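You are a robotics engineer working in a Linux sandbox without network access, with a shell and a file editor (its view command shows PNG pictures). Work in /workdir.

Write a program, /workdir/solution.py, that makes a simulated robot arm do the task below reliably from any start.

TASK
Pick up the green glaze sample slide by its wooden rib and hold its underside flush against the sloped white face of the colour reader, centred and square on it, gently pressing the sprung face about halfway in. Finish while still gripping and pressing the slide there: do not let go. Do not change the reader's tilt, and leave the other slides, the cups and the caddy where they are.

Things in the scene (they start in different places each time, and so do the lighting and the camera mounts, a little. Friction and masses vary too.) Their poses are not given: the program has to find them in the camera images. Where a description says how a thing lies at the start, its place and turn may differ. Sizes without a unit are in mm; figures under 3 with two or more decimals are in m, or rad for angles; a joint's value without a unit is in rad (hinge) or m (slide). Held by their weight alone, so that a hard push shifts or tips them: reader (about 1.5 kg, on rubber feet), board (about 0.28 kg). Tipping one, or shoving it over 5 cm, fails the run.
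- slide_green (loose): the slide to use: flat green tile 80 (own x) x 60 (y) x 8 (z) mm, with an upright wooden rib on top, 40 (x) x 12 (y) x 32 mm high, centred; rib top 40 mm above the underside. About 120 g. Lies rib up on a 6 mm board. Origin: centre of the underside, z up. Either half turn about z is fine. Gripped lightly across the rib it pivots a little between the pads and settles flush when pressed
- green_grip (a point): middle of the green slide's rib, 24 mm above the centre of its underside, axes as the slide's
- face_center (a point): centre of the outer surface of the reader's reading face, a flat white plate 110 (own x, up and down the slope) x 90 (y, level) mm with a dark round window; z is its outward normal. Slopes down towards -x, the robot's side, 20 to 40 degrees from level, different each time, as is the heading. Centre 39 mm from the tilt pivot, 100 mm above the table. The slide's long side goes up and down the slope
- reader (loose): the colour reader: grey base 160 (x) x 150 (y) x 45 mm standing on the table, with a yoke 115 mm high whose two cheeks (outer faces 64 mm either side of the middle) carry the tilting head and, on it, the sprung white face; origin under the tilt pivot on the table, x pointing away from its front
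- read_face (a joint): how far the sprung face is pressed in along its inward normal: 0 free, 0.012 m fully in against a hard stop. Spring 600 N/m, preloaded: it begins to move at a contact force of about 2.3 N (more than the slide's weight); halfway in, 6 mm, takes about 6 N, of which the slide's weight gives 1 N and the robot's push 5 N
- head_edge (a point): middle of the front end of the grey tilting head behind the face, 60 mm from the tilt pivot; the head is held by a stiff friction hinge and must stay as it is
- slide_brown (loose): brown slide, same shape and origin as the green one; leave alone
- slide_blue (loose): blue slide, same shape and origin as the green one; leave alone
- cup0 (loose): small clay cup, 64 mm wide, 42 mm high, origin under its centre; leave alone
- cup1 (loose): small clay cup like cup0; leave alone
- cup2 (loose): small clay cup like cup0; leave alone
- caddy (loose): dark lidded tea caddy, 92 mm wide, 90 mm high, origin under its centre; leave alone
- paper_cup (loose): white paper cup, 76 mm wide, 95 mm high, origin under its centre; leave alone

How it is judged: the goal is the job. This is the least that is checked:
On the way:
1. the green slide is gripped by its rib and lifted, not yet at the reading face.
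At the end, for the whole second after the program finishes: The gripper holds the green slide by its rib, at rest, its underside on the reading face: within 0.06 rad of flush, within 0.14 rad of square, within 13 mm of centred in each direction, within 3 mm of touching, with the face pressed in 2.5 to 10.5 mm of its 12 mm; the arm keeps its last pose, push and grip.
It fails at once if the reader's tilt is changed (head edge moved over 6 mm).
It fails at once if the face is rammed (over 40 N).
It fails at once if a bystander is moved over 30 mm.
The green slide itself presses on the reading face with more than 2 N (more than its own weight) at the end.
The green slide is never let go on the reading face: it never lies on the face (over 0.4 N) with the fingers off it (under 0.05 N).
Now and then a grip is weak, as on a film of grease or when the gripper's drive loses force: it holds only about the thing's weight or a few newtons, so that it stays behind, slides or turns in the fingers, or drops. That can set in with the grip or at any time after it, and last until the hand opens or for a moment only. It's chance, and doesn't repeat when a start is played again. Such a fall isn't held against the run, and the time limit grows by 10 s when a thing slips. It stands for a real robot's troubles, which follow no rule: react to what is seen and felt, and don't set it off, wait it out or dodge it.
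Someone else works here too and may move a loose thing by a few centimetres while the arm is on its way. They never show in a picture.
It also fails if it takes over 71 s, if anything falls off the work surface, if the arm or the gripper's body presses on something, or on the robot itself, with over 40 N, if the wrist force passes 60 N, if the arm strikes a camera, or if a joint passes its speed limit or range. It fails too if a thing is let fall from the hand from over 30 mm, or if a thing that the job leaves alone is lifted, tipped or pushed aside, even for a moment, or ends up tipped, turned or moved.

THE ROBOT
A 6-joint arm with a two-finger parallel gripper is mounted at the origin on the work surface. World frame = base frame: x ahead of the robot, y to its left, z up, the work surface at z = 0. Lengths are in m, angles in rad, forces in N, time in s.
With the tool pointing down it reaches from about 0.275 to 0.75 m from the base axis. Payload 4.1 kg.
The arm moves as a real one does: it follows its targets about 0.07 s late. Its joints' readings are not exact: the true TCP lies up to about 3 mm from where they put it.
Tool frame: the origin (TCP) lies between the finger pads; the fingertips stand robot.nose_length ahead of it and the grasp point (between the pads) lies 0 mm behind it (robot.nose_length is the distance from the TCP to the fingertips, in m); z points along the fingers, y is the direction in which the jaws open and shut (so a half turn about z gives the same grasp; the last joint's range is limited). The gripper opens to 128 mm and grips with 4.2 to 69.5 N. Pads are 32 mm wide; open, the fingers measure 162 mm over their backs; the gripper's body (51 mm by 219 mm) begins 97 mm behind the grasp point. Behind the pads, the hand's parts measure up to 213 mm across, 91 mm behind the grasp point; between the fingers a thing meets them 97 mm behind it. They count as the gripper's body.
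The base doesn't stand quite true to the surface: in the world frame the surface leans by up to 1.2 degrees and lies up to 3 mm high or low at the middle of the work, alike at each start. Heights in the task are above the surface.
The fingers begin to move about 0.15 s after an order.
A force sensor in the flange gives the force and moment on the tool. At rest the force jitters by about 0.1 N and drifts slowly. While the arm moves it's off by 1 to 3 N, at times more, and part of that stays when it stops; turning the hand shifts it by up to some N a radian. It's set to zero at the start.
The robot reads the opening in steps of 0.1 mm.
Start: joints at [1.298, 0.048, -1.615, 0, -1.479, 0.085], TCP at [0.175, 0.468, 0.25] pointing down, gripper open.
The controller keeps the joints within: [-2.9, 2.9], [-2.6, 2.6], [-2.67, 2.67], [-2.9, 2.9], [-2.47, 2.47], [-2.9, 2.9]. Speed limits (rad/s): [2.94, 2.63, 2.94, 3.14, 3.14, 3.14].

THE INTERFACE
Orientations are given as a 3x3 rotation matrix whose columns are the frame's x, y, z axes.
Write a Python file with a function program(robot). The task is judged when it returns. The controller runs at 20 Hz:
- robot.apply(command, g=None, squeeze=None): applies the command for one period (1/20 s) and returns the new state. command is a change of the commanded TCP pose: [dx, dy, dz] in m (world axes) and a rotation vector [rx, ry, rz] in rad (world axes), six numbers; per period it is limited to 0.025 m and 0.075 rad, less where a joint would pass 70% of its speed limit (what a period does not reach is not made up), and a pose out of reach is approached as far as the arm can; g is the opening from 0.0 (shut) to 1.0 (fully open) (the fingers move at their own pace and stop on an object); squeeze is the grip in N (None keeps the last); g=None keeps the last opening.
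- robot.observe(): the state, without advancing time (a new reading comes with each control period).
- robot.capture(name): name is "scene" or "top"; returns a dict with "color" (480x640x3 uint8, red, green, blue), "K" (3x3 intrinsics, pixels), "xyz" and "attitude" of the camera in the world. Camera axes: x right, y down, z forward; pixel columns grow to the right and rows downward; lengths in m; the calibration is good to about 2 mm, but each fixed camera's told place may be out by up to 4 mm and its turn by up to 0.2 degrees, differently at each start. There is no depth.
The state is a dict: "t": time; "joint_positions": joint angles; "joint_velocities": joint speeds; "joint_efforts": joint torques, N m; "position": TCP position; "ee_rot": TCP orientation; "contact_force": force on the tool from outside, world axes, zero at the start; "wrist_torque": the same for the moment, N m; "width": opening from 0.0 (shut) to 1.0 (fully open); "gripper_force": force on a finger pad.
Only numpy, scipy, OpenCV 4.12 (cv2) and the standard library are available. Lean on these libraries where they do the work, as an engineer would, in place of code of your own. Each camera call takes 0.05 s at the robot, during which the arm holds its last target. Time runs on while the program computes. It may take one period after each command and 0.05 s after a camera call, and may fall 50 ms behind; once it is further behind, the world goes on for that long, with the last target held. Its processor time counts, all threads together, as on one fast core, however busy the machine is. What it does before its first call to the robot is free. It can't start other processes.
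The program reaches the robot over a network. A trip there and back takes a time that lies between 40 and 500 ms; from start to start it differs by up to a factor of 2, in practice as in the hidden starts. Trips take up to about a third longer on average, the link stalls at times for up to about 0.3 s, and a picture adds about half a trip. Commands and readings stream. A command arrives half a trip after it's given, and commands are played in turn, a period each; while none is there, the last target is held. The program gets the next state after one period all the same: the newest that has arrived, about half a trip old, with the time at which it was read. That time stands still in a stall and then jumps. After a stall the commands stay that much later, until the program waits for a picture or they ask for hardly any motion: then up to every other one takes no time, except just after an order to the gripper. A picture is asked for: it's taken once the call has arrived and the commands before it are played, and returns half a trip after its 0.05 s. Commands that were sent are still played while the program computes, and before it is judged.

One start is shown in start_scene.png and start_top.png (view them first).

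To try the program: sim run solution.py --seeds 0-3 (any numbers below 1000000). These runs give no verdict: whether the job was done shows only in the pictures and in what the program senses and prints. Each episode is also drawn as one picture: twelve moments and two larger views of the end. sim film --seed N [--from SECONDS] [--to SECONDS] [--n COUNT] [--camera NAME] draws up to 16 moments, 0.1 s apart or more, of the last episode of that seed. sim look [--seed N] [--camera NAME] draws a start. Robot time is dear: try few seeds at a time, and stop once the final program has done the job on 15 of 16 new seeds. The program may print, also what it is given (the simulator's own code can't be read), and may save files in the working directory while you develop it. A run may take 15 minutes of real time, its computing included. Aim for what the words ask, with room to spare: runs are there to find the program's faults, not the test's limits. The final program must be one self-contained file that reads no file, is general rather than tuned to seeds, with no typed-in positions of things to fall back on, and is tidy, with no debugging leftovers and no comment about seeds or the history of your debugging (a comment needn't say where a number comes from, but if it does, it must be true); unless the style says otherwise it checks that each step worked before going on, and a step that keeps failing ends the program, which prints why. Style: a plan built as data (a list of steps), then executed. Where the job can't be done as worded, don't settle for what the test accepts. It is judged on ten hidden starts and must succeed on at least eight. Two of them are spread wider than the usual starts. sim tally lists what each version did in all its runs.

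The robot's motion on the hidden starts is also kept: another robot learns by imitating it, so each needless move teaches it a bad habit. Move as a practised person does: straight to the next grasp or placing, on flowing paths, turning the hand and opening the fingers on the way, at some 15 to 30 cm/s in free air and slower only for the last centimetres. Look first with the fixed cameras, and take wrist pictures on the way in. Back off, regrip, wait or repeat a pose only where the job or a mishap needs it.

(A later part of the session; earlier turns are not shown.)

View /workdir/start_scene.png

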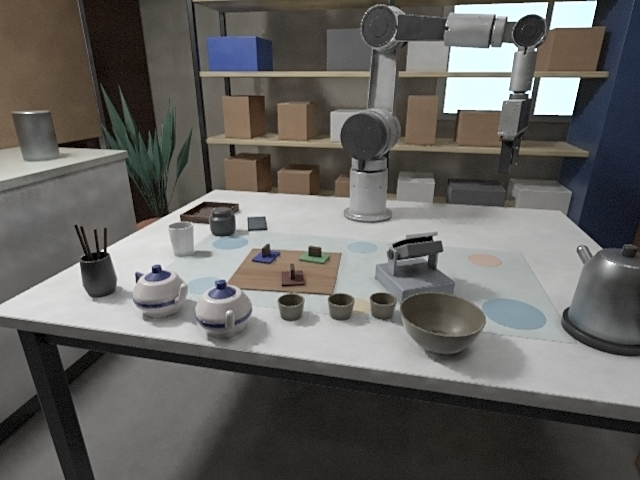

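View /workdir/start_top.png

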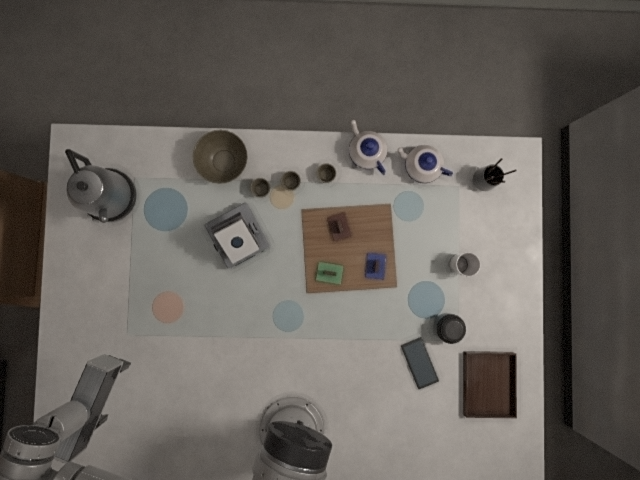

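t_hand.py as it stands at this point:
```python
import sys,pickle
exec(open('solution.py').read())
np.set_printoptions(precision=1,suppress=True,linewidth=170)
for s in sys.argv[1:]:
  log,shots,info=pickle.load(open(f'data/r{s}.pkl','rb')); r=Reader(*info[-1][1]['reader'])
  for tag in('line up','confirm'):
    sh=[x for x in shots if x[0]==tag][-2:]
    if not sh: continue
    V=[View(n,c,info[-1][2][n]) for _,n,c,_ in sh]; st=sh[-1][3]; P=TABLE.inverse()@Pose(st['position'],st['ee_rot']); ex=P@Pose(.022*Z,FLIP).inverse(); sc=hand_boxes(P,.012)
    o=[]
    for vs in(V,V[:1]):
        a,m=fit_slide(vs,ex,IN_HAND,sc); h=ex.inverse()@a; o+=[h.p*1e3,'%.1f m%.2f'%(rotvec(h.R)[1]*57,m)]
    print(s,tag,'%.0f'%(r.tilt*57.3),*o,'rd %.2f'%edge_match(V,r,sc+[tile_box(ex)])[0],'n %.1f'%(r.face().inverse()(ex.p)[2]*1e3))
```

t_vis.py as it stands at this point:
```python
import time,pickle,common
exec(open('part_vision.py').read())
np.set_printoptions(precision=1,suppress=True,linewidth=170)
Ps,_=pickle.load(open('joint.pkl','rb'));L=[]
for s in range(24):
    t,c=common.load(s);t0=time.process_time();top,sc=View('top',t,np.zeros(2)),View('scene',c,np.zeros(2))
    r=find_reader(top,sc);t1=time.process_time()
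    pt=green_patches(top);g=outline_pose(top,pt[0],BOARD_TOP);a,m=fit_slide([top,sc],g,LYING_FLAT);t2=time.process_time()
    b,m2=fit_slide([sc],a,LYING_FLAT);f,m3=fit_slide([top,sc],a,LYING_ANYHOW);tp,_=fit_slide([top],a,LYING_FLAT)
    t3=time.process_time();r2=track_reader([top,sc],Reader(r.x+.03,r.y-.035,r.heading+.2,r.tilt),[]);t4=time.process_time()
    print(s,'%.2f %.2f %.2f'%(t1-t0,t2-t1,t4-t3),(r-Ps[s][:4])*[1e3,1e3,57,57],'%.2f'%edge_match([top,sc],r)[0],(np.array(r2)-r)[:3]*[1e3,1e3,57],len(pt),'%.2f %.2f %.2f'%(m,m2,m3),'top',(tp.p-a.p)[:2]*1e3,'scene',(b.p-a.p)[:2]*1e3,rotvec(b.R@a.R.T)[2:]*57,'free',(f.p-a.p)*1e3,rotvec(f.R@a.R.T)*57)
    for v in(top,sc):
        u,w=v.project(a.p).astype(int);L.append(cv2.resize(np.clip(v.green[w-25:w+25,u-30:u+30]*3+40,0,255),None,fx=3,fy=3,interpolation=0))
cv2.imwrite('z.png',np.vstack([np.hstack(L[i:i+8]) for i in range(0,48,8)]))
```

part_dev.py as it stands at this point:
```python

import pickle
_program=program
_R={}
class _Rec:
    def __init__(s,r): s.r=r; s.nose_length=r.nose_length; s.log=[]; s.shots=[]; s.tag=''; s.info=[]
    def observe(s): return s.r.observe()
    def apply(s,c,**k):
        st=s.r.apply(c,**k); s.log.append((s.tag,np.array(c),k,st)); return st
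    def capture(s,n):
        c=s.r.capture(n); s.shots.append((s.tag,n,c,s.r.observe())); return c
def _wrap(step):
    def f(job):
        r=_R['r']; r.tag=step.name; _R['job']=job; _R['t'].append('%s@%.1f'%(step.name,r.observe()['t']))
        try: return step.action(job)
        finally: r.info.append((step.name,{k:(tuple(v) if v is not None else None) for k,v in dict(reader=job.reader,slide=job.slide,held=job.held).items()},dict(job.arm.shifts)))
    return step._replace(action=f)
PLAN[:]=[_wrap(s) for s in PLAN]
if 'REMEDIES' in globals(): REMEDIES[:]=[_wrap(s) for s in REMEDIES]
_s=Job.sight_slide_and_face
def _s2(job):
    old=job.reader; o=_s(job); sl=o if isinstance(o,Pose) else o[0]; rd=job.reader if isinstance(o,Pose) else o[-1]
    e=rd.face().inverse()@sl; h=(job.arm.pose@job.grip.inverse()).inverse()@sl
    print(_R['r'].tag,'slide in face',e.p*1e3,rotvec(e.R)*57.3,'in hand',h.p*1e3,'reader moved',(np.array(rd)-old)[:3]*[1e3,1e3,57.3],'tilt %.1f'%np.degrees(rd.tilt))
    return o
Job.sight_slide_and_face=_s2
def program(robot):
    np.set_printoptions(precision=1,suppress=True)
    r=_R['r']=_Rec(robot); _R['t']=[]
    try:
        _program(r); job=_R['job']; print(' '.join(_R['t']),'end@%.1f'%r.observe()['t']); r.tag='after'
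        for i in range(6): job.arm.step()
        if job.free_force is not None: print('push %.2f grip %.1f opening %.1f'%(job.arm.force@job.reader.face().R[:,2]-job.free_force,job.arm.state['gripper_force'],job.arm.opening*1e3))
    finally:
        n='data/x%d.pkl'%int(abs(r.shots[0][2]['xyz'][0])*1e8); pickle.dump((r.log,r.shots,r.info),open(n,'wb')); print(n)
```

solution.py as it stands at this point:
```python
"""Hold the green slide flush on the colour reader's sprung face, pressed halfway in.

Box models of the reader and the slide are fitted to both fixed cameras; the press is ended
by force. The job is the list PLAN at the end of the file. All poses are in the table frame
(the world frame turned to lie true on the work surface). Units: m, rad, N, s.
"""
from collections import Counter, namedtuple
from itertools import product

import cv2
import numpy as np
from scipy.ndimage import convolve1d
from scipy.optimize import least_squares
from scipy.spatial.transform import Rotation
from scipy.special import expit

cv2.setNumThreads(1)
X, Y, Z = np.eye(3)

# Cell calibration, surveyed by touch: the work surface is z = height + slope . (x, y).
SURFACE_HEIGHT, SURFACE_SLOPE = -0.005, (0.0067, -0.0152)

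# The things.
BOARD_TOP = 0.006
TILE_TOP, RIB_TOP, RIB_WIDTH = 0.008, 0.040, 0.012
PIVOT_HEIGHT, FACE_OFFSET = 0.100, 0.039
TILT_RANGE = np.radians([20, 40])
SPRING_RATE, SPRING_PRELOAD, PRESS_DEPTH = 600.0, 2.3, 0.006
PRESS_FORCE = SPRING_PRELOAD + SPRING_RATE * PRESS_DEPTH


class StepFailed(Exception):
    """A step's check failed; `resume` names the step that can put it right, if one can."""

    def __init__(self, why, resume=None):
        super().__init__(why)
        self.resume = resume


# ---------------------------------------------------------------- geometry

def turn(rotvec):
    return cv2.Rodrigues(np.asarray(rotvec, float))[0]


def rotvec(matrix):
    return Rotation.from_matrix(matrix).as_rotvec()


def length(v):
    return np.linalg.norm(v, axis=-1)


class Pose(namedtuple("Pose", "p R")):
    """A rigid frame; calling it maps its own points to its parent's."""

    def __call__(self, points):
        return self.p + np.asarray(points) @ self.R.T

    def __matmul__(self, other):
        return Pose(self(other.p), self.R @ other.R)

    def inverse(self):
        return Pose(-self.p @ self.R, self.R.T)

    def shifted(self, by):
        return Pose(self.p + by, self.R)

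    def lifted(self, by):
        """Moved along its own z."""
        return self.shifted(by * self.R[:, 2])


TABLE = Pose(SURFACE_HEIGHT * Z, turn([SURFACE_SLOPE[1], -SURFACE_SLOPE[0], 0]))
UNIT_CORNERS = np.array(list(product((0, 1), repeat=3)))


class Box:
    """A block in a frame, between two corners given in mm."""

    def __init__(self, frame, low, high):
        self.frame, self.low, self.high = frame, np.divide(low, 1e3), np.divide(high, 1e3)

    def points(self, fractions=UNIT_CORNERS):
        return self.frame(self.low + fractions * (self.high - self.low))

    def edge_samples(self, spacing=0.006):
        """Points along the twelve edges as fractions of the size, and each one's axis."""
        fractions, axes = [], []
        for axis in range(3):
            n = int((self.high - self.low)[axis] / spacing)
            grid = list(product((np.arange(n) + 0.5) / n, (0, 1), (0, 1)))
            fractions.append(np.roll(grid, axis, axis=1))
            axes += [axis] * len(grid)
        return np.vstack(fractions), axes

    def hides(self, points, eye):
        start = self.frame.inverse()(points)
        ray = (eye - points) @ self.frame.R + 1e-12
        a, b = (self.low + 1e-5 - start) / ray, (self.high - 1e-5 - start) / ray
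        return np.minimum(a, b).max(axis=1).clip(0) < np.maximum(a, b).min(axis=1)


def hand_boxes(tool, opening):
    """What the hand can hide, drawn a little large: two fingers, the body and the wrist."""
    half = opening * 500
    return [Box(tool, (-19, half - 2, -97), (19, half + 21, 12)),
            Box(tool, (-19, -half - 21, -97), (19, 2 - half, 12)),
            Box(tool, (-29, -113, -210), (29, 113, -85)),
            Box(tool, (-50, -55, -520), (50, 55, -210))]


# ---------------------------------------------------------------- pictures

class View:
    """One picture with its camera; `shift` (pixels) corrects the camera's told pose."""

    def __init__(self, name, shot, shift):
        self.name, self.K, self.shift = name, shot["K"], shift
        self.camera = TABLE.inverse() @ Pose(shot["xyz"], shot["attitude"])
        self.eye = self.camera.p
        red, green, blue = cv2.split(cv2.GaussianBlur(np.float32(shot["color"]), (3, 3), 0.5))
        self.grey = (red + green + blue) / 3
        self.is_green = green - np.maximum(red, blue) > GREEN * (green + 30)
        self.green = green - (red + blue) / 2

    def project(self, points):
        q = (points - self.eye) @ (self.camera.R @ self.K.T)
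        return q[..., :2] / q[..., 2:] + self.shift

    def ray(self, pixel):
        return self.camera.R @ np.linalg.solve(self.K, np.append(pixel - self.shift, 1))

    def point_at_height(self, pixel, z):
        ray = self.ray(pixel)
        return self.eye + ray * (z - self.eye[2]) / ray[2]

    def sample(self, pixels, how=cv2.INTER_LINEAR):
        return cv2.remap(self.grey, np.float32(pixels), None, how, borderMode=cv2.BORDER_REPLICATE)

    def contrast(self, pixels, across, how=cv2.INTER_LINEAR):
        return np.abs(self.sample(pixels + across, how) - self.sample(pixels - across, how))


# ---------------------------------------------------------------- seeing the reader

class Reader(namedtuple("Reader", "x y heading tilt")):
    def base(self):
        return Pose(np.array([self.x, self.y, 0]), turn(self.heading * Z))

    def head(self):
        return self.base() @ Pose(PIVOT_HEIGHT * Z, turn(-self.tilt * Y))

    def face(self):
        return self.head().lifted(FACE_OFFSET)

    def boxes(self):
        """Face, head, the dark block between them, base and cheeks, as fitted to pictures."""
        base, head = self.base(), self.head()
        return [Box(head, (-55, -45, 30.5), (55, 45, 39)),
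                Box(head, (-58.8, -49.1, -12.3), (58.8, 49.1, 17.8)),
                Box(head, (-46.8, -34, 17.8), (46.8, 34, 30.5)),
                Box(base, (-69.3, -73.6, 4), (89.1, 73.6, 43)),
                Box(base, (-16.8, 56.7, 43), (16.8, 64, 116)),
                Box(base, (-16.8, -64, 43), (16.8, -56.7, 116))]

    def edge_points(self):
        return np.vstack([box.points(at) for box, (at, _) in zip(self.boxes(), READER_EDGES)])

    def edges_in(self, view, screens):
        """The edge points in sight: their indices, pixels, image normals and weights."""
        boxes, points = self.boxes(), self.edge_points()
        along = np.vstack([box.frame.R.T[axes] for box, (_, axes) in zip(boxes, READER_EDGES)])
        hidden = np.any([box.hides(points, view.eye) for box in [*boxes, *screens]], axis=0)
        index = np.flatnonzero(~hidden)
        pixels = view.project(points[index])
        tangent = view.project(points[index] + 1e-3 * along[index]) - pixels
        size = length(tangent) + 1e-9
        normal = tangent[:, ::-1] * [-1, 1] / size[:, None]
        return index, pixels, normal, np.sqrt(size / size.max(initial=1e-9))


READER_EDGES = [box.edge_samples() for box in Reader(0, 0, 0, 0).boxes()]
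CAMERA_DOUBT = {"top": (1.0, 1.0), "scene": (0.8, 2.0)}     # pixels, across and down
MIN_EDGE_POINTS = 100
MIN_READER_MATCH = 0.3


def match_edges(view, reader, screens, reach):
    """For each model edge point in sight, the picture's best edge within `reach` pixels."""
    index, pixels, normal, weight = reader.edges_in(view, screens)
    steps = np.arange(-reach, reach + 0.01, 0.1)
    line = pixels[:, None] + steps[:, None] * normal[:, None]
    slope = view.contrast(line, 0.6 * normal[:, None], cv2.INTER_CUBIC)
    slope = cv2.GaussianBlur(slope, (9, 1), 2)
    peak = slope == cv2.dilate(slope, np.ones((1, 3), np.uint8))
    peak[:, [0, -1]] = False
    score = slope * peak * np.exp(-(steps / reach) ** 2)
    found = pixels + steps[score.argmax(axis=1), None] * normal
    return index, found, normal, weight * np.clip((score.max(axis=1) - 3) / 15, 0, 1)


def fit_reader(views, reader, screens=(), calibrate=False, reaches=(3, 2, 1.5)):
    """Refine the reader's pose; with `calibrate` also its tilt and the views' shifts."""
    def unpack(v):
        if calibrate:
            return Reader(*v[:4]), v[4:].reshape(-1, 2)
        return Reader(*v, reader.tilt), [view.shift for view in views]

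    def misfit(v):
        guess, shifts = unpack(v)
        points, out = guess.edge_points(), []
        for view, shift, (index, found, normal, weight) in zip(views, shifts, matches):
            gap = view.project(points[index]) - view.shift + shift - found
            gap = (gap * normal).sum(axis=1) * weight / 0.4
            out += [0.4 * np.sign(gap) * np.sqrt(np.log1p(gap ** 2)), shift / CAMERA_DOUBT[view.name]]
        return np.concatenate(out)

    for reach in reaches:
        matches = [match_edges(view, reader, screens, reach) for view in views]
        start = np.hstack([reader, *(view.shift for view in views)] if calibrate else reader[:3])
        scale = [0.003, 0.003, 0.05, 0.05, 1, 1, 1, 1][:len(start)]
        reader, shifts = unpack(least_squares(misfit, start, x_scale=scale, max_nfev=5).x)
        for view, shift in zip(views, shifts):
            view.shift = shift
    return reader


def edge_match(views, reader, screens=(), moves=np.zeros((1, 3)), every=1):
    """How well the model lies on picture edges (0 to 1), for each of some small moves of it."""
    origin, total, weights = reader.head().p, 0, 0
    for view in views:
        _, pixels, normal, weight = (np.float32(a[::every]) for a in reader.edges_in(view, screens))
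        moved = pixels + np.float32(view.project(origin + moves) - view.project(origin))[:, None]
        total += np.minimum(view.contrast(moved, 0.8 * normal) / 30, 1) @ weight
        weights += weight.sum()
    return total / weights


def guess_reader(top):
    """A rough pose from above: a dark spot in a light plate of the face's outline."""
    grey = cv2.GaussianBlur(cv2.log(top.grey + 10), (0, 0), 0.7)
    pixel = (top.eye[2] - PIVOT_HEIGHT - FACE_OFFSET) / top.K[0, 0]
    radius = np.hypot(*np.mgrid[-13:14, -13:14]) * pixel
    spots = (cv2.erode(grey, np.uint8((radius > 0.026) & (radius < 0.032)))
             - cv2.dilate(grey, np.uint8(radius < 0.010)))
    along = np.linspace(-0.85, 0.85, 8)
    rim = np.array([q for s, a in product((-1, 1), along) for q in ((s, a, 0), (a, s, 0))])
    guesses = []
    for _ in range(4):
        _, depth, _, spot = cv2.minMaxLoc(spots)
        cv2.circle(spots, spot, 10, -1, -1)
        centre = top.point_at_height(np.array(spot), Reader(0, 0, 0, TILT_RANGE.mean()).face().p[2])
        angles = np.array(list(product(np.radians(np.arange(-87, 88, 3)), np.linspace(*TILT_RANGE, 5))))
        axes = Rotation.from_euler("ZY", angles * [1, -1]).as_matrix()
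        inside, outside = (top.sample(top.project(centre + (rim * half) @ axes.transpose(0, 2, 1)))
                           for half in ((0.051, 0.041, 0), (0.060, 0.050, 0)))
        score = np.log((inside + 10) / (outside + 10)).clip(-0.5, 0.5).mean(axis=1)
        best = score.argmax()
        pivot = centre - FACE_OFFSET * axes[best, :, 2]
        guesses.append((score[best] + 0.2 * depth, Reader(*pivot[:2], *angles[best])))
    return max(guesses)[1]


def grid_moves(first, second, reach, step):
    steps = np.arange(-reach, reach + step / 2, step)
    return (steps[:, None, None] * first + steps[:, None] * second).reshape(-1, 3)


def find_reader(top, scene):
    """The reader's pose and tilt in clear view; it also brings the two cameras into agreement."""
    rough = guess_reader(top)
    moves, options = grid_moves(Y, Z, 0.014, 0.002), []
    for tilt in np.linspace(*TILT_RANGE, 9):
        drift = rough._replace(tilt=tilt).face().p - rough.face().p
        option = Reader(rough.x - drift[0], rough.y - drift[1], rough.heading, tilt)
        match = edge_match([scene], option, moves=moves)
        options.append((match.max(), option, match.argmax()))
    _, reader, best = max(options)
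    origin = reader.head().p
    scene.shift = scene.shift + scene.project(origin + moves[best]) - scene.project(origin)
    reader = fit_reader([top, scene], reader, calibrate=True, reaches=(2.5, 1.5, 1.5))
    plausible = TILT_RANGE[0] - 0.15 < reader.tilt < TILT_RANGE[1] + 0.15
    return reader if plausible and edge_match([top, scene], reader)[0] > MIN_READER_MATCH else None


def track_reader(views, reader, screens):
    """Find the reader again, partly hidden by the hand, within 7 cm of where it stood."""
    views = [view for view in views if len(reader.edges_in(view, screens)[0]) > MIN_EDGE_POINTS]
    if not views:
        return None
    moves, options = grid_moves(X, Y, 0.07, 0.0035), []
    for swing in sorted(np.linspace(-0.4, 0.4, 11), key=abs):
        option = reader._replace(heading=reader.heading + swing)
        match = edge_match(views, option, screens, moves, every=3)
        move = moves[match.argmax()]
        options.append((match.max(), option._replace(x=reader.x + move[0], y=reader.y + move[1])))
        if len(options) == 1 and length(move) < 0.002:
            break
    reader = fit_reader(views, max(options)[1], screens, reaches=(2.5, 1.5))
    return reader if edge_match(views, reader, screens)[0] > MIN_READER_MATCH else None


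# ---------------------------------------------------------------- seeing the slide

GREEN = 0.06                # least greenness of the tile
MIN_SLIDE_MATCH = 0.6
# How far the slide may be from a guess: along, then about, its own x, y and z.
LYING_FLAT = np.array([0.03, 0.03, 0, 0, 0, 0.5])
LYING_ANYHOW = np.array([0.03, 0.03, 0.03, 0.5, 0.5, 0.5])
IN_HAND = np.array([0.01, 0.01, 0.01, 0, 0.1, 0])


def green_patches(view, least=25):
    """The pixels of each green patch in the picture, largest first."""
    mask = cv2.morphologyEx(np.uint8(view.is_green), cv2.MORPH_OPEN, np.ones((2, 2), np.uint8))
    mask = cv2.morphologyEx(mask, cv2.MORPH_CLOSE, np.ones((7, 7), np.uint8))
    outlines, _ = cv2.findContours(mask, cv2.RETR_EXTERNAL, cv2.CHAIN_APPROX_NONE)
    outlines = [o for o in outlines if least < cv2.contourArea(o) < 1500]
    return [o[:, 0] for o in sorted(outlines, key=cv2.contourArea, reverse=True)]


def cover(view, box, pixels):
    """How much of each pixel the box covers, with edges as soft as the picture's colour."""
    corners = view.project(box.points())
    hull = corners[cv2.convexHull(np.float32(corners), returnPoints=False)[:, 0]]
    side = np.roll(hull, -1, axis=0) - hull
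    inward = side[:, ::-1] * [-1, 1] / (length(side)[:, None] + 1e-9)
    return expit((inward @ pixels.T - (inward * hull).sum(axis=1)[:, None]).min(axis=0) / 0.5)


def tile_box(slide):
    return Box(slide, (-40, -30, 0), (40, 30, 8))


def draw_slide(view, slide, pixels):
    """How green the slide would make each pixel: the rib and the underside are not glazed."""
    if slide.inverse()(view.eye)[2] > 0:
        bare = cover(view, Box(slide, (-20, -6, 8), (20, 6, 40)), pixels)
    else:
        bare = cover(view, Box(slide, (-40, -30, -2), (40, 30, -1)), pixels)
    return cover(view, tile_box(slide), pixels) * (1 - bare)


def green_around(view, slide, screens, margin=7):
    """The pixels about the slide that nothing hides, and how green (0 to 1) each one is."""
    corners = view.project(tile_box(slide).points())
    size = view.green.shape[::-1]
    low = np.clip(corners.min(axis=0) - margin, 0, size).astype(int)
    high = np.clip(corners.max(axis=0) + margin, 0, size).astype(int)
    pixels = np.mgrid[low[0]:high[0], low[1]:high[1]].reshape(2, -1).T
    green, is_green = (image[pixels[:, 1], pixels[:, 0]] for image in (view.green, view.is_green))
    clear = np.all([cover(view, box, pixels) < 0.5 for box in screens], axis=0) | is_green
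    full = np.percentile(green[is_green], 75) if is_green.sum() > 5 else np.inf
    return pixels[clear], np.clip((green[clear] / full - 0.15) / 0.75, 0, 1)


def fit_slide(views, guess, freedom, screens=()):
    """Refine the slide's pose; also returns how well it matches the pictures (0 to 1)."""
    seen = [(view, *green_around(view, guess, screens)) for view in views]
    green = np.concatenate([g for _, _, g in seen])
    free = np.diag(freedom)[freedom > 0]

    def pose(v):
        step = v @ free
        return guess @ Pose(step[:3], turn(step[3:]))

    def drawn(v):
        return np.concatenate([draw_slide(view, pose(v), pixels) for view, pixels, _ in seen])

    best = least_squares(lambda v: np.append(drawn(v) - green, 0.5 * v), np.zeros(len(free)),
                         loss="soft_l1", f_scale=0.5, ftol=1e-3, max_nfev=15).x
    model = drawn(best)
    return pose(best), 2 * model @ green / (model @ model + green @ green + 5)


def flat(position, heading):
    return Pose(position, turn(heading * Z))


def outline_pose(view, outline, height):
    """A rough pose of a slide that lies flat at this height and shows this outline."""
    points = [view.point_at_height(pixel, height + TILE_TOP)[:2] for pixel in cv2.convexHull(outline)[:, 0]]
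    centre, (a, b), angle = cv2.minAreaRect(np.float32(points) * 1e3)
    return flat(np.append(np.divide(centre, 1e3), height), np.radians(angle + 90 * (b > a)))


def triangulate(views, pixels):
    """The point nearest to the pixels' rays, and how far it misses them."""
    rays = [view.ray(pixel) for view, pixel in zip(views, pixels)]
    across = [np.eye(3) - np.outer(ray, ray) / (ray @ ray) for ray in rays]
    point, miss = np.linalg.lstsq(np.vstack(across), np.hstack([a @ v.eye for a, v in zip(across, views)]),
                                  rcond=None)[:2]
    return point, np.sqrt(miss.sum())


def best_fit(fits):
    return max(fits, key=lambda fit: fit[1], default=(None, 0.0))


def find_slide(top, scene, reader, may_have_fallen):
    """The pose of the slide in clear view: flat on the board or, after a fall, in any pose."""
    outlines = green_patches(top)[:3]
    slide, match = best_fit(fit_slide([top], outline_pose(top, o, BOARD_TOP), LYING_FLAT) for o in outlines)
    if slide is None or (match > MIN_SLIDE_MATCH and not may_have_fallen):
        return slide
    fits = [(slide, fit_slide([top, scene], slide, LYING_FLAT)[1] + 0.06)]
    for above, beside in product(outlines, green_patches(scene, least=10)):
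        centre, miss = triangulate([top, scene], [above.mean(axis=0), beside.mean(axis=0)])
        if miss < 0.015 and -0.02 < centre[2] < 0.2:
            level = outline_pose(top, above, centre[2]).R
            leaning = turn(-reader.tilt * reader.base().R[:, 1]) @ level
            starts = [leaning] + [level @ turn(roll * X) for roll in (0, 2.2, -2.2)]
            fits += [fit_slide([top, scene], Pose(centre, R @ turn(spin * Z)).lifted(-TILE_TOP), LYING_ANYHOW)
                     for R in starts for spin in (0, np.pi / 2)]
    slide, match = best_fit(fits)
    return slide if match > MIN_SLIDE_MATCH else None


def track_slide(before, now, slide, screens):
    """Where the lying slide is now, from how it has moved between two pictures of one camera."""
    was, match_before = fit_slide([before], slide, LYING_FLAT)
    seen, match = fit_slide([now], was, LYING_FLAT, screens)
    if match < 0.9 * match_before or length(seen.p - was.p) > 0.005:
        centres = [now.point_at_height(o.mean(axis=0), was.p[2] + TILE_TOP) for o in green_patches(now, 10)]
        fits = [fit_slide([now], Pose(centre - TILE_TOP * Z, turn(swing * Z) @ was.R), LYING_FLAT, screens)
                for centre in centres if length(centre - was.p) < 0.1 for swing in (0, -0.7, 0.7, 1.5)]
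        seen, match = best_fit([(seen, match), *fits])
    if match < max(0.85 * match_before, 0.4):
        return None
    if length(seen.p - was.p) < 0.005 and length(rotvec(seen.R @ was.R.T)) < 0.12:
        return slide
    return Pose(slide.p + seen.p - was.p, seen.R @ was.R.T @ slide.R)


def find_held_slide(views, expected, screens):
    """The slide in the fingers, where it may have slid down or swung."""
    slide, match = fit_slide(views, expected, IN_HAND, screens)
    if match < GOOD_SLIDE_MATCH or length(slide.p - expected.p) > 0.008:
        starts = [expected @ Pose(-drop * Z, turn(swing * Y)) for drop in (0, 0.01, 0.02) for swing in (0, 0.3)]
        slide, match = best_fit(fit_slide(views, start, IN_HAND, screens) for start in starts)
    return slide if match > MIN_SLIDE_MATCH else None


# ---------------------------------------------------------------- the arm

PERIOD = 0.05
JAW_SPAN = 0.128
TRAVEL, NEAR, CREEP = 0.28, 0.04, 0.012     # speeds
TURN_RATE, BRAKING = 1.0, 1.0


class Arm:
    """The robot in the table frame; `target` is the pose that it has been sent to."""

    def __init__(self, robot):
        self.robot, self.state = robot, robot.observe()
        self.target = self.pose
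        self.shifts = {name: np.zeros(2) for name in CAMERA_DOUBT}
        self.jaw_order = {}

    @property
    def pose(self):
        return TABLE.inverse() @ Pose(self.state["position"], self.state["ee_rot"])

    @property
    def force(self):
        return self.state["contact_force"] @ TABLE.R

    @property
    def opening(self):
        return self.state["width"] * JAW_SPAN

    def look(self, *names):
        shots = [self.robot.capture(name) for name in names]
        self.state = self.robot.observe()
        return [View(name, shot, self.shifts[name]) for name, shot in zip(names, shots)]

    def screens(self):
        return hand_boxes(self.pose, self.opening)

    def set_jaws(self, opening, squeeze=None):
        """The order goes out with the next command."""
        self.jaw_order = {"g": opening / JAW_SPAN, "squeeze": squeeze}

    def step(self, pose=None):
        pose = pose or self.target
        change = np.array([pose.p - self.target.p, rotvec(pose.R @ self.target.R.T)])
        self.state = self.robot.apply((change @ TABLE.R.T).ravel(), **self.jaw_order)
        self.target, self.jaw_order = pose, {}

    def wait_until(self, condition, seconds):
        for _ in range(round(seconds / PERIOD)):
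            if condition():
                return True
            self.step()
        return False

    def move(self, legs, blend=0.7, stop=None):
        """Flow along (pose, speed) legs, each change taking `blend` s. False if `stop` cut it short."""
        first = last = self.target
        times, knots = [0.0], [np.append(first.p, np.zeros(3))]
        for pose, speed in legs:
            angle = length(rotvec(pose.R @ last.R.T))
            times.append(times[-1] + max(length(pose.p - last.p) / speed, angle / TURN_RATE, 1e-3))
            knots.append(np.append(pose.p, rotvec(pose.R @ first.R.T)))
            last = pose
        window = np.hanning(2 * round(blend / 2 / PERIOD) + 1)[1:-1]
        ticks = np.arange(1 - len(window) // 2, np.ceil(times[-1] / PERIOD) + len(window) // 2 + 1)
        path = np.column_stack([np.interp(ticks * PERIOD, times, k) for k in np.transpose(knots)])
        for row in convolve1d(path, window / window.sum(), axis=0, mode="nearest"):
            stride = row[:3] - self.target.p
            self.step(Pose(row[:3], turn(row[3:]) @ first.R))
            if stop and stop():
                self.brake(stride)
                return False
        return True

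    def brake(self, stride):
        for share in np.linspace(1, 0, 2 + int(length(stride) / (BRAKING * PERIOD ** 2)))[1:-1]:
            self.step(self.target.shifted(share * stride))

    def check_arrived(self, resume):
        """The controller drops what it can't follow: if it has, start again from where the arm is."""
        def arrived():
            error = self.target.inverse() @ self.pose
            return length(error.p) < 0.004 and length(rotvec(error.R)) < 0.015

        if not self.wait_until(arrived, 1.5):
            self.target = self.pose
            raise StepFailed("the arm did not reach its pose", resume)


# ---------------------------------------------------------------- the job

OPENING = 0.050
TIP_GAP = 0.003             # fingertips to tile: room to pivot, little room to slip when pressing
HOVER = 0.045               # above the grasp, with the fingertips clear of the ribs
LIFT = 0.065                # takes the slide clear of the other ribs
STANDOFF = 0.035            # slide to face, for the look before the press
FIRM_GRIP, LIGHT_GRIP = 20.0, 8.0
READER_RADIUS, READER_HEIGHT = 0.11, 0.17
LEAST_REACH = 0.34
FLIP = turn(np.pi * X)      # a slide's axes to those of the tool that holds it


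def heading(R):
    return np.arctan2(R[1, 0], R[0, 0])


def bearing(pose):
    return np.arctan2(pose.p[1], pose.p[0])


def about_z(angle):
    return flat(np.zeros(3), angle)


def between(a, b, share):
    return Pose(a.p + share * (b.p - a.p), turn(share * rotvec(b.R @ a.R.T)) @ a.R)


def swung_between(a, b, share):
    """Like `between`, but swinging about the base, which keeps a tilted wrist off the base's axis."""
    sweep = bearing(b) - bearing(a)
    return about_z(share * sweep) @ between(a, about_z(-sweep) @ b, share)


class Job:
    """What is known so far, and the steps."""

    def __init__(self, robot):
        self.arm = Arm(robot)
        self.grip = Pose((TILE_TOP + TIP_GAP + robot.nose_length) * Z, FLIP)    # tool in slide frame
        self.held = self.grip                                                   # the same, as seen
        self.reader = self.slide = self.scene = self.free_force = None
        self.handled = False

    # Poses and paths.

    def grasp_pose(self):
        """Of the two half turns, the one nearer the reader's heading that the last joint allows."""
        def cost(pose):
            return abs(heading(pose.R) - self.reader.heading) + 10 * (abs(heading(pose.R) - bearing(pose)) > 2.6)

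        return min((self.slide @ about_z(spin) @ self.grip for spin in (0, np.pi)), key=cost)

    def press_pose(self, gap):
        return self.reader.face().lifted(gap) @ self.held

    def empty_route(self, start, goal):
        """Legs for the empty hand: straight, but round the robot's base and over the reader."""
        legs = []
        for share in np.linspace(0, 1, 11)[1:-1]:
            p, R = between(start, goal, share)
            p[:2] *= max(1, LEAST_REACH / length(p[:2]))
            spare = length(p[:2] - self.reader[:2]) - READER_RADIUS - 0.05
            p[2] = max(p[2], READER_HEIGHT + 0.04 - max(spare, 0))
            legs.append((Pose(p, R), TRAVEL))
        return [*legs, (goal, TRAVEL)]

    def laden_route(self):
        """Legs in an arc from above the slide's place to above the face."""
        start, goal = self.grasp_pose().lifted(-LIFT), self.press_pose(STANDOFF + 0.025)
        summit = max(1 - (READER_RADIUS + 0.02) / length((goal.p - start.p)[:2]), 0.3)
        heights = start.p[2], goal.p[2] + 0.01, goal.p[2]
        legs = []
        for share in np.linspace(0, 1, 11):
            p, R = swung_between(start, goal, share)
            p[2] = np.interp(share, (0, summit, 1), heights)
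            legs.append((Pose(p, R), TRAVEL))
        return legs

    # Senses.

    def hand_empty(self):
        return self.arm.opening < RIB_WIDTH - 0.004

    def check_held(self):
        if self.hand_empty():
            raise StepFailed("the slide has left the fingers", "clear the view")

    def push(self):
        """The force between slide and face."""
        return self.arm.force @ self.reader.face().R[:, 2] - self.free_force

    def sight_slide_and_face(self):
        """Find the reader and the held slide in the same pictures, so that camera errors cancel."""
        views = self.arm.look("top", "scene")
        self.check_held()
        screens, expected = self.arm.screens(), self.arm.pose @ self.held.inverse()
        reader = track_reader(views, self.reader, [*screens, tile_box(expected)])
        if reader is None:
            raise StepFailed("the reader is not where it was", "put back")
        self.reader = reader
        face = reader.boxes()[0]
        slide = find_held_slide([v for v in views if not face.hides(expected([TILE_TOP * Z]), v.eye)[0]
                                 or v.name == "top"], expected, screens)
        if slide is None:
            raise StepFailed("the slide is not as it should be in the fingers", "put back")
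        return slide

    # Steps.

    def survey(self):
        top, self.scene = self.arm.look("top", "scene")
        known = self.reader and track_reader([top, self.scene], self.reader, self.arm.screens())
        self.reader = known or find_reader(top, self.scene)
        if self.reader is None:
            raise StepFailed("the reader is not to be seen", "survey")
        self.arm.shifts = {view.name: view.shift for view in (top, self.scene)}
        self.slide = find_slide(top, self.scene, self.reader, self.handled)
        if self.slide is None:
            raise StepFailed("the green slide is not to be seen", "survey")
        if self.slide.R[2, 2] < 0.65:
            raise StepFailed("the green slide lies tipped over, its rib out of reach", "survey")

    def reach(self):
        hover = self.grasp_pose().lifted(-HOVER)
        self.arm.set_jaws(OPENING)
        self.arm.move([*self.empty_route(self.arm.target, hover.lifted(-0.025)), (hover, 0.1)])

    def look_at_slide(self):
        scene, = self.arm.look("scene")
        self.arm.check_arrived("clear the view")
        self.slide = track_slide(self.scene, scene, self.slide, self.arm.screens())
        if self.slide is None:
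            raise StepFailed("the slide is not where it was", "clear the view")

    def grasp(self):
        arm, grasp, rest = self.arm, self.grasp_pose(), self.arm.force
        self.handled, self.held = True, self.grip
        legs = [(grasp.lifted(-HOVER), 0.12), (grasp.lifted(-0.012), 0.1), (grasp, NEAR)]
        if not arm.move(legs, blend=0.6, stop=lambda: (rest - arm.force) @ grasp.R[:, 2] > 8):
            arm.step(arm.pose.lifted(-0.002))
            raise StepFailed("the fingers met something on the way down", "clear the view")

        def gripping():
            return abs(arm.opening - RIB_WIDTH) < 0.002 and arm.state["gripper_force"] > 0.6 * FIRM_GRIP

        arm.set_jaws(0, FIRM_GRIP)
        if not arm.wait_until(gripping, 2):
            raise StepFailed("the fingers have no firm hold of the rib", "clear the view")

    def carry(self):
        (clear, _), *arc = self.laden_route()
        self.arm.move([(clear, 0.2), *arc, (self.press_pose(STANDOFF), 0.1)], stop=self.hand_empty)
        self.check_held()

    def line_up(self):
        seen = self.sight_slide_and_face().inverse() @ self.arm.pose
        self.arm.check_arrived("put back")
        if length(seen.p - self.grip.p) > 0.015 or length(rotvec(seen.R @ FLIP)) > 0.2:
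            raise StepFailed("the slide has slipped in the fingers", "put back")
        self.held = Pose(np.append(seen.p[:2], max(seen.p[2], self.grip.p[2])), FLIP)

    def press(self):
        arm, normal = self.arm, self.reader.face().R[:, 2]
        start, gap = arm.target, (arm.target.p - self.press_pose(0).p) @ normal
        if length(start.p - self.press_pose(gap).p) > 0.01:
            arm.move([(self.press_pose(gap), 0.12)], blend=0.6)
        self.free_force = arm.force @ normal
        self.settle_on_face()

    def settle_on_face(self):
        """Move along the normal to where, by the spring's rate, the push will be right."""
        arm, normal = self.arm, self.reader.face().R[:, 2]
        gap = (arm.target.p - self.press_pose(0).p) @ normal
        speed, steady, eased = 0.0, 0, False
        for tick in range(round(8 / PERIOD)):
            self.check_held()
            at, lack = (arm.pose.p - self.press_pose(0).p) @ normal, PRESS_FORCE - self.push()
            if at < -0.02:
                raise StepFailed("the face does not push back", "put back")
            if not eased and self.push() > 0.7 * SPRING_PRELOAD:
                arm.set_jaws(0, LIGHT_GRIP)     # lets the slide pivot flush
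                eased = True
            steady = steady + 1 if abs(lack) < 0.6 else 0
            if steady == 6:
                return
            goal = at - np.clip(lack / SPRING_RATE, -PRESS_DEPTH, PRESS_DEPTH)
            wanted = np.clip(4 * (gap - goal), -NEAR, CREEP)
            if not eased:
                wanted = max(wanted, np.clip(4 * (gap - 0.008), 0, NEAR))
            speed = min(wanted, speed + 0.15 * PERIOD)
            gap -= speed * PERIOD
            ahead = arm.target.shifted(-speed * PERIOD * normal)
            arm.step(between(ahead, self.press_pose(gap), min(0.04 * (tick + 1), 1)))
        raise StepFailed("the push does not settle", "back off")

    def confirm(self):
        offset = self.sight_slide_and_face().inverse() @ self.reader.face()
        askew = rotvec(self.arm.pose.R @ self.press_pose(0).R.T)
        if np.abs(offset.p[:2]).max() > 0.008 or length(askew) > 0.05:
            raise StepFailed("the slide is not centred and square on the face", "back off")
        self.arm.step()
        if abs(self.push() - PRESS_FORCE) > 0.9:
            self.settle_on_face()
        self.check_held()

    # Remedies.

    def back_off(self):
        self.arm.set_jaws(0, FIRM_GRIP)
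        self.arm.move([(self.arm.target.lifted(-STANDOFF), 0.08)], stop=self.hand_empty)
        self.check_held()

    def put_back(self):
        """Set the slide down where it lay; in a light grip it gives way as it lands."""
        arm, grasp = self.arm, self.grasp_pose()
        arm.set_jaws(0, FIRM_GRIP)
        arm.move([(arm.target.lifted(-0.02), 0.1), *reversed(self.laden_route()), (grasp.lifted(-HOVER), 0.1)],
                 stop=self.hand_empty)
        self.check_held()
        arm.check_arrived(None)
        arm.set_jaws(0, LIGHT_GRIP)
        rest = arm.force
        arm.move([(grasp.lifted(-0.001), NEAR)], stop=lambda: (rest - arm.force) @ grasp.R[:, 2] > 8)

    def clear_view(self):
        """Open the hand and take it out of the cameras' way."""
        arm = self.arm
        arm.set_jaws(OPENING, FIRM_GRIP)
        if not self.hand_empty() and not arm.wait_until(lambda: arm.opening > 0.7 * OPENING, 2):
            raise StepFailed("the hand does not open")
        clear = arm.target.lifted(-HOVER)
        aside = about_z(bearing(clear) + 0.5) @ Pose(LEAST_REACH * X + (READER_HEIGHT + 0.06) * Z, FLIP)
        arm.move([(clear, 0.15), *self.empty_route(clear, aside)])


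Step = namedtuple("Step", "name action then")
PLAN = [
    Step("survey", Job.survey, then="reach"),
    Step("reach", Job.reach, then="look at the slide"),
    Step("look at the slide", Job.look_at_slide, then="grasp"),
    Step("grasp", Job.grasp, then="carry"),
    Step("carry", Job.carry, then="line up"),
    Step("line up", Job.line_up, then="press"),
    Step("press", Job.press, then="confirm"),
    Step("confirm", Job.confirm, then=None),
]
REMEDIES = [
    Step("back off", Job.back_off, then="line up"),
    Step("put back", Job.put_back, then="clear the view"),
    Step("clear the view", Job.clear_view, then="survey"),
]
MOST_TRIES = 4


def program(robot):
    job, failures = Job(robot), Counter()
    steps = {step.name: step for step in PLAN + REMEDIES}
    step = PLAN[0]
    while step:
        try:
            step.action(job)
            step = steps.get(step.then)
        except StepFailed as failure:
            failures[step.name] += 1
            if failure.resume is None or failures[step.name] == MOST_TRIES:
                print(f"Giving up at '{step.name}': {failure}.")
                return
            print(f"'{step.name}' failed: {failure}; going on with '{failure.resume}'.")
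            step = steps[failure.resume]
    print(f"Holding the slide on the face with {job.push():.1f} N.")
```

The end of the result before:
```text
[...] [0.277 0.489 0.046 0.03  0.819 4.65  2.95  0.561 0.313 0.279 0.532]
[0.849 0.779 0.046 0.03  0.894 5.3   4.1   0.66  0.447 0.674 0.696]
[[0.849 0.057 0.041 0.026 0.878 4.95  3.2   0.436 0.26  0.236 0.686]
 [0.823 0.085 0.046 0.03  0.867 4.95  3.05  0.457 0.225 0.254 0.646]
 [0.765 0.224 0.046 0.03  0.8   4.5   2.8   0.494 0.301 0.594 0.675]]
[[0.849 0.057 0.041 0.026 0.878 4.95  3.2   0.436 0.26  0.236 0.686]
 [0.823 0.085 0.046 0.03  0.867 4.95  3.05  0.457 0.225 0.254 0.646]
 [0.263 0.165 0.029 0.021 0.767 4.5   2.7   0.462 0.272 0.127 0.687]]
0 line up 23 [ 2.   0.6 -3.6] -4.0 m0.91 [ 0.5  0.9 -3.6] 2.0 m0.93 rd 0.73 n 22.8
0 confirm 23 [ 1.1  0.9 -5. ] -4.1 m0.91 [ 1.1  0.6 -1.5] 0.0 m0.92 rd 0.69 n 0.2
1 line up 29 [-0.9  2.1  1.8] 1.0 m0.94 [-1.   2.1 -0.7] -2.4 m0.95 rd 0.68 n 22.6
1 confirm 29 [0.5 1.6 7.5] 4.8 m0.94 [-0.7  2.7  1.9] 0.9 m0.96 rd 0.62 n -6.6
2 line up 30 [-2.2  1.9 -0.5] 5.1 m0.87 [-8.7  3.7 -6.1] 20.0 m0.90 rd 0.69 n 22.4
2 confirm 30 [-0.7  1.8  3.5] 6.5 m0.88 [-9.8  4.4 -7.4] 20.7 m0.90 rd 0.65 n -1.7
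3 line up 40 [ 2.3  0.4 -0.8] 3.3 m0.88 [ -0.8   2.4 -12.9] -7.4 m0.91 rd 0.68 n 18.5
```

```bash
cd /workdir; python3 - <<'E'
s=open('part_vision.py').read()
s=s.replace("self.green = green - (red + blue) / 2","self.green = (green - (red + blue) / 2) / (cv2.GaussianBlur(green, (7, 7), 1.3) + 20)")
s=s.replace("MIN_SLIDE_MATCH = 0.6","MIN_SLIDE_MATCH, GOOD_SLIDE_MATCH = 0.6, 0.8")
s=s.replace("0, 0.1, 0])\n","0, 0.1, 0])\nON_FACE = np.array([0.01, 0.01, 0, 0, 0, 0])\n")
open('part_vision.py','w').write(s)
s=open('part_motion.py').read()
s=s.replace('''    return Pose(a.p + share * (b.p - a.p), turn(share * rotvec(b.R @ a.R.T)) @ a.R)
''','''    """A pose on the way from a to b: its z leans over the shortest way while it twists about it."""
    axis = np.cross(a.R[:, 2], b.R[:, 2])
    lean = axis / np.sinc(np.arctan2(length(axis), a.R[:, 2] @ b.R[:, 2]) / np.pi)
    twist = rotvec((turn(lean) @ a.R).T @ b.R)
    return Pose(a.p + share * (b.p - a.p), turn(share * lean) @ a.R @ turn(share * twist))
''')
a=s.index("    def sight_slide_and_face"); b=s.index("    # Steps.")
s=s[:a]+'''    def sight_slide_and_face(self, pressed):
        """Find the reader and the held slide in the same pictures, so that camera errors cancel."""
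        top, scene = self.arm.look("top", "scene")
        self.check_held()
        screens, expected = self.arm.screens(), self.arm.pose @ self.held.inverse()
        reader = track_reader([top, scene], self.reader, [*screens, tile_box(expected)])
        if reader is None:
            raise StepFailed("the reader is not where it was", "put back")
        self.reader = reader
        if pressed:
            depth = -reader.face().inverse()(expected.p)[2]
            slide, match = fit_slide([top], expected.lifted(depth - PRESS_DEPTH), ON_FACE, screens)
        else:
            slide, match = fit_held_slide([top, scene], expected, screens)
        if match < MIN_SLIDE_MATCH:
            raise StepFailed("the slide is not as it should be in the fingers", "put back")
        return slide

'''+s[b:]
s=s.replace("def find_held_slide","def fit_held_slide").replace('''for start in starts)
    return slide if match > MIN_SLIDE_MATCH else None''','''for start in starts)
    return slide, match''')
s=s.replace("seen = self.sight_slide_and_face()","seen = self.sight_slide_and_face(pressed=False)").replace("offset = self.sight_slide_and_face()","offset = self.sight_slide_and_face(pressed=True)")
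open('part_motion.py','w').write(s)
s=open('part_dev.py').read().replace("def _s2(job):","def _s2(job,pressed):").replace("_s(job);","_s(job,pressed);")
open('part_dev.py','w').write(s)
E
cat part_vision.py part_motion.py > solution.py; python3 t_path.py; python3 t_hand.py 0 1 2 3;  python3 t_vis.py 2>/dev/null| sed 's/ .*\] [0-9] 0\./ 0./' | head -12
```

```text
speed margin hand tile acc t t
[ 0.212  0.057  0.026  0.016  0.67   4.     2.2    0.42   0.162 -0.091  0.349]
[0.276 0.49  0.046 0.03  0.819 4.65  2.95  0.561 0.313 0.279 0.532]
[0.616 0.784 0.046 0.03  0.894 5.3   4.1   0.66  0.447 0.674 0.696]
[[0.616 0.057 0.036 0.021 0.857 4.95  3.2   0.436 0.26  0.236 0.686]
 [0.589 0.085 0.041 0.025 0.848 4.95  3.05  0.457 0.225 0.254 0.646]
 [0.555 0.529 0.046 0.03  0.8   4.2   2.85  0.53  0.379 0.278 0.596]]
[[0.616 0.057 0.036 0.021 0.857 4.95  3.2   0.436 0.26  0.236 0.686]
 [0.589 0.085 0.041 0.025 0.848 4.95  3.05  0.457 0.225 0.254 0.646]
 [0.287 0.165 0.03  0.022 0.767 4.5   2.7   0.462 0.272 0.127 0.687]]
0 line up 23 [ 0.5  0.2 -2.1] -3.0 m0.95 [-1.6  0.8 -4.5] 1.9 m0.95 rd 0.73 n 22.8
0 confirm 23 [-1.8  0.7 -6. ] -4.3 m0.95 [-2.2  0.7 -4.6] -1.3 m0.96 rd 0.69 n 0.2
1 line up 29 [-2.8  2.4  4.7] 4.0 m0.95 [-3.3  3.   1.5] 1.1 m0.97 rd 0.68 n 22.6
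1 confirm 29 [-1.2  1.4 10.2] 4.7 m0.93 [-6.   4.5 -1.7] 4.8 m0.97 rd 0.62 n -6.6
2 line up 30 [-3.7  0.4  0.3] 5.4 m0.90 [-6.4  1.1 -3.6] 7.0 m0.96 rd 0.69 n 22.4
2 confirm 30 [-1.5 -0.1  6.1] 6.9 m0.94 [-7.9  1.7 -4.2] 9.5 m0.96 rd 0.65 n -1.7
3 line up 40 [ 0.1 -0.9 -2.7] 1.0 m0.91 [ 2.2 -1.7 -1.5] -2.8 m0.96 rd 0.68 n 18.5
0 0.95 0.95 0.96 top [ 1.7 -0. ] scene [-6.3 -1. ] [2.1] free [ 1.8 -0.   3.9] [ 0.2 -0.1 -0.4]
1 0.95 0.94 0.97 top [1.3 0.6] scene [-8.  -2.1] [0.9] free [1.5 0.3 3.8] [-0.8 -2.1 -0.4]
2 0.97 0.94 0.97 top [ 0.7 -0.5] scene [-2.6  0.7] [-1.] free [0.8 0.3 0.8] [ 1.1 -2.5  0.1]
3 0.95 0.94 0.97 top [1.2 0.2] scene [-6.6 -0.2] [-3.2] free [1.4 0.8 3.4] [-0.8 -1.3  0.1]
4 0.96 0.95 0.96 top [0.4 1.2] scene [-2.3 -3.9] [5.] free [1.  0.4 2. ] [ 0.9 -1.  -0. ]
5 0.92 0.92 0.96 top [1.4 0.9] scene [-10.4  -1.9] [-2.7] free [1.4 1.2 5.8] [-0.4  1.1 -0.6]
6 0.96 0.95 0.97 top [0.9 1.2] scene [-5.8 -2.9] [1.] free [1.2 0.9 3.5] [-0.2 -0.9 -0.1]
7 0.96 0.96 0.97 top [1.4 0.8] scene [-4.8 -1.8] [-1.9] free [1.6 0.5 2.7] [ 0.1 -2.9 -0. ]
8 0.93 0.93 0.96 top [1.8 0.7] scene [-12.2  -2.7] [-5.7] free [1.9 0.8 6.4] [ 0.4  1.3 -0.6]
9 0.95 0.92 0.96 top [ 0.9 -0.4] scene [-6.8  0.7] [-0.2] free [0.9 0.2 1.4] [-0.6 -4.5  0.6]
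10 0.95 0.95 0.96 top [0.9 0.8] scene [-6.4 -4.5] [2.2] free [1.3 0.3 3.7] [-0.1 -1.1  0.4]
11 0.95 0.91 0.96 top [1.  0.5] scene [-5.2 -1. ] [-1.4] free [0.8 0.6 3. ] [ 0.6  0.5 -0.5]
```

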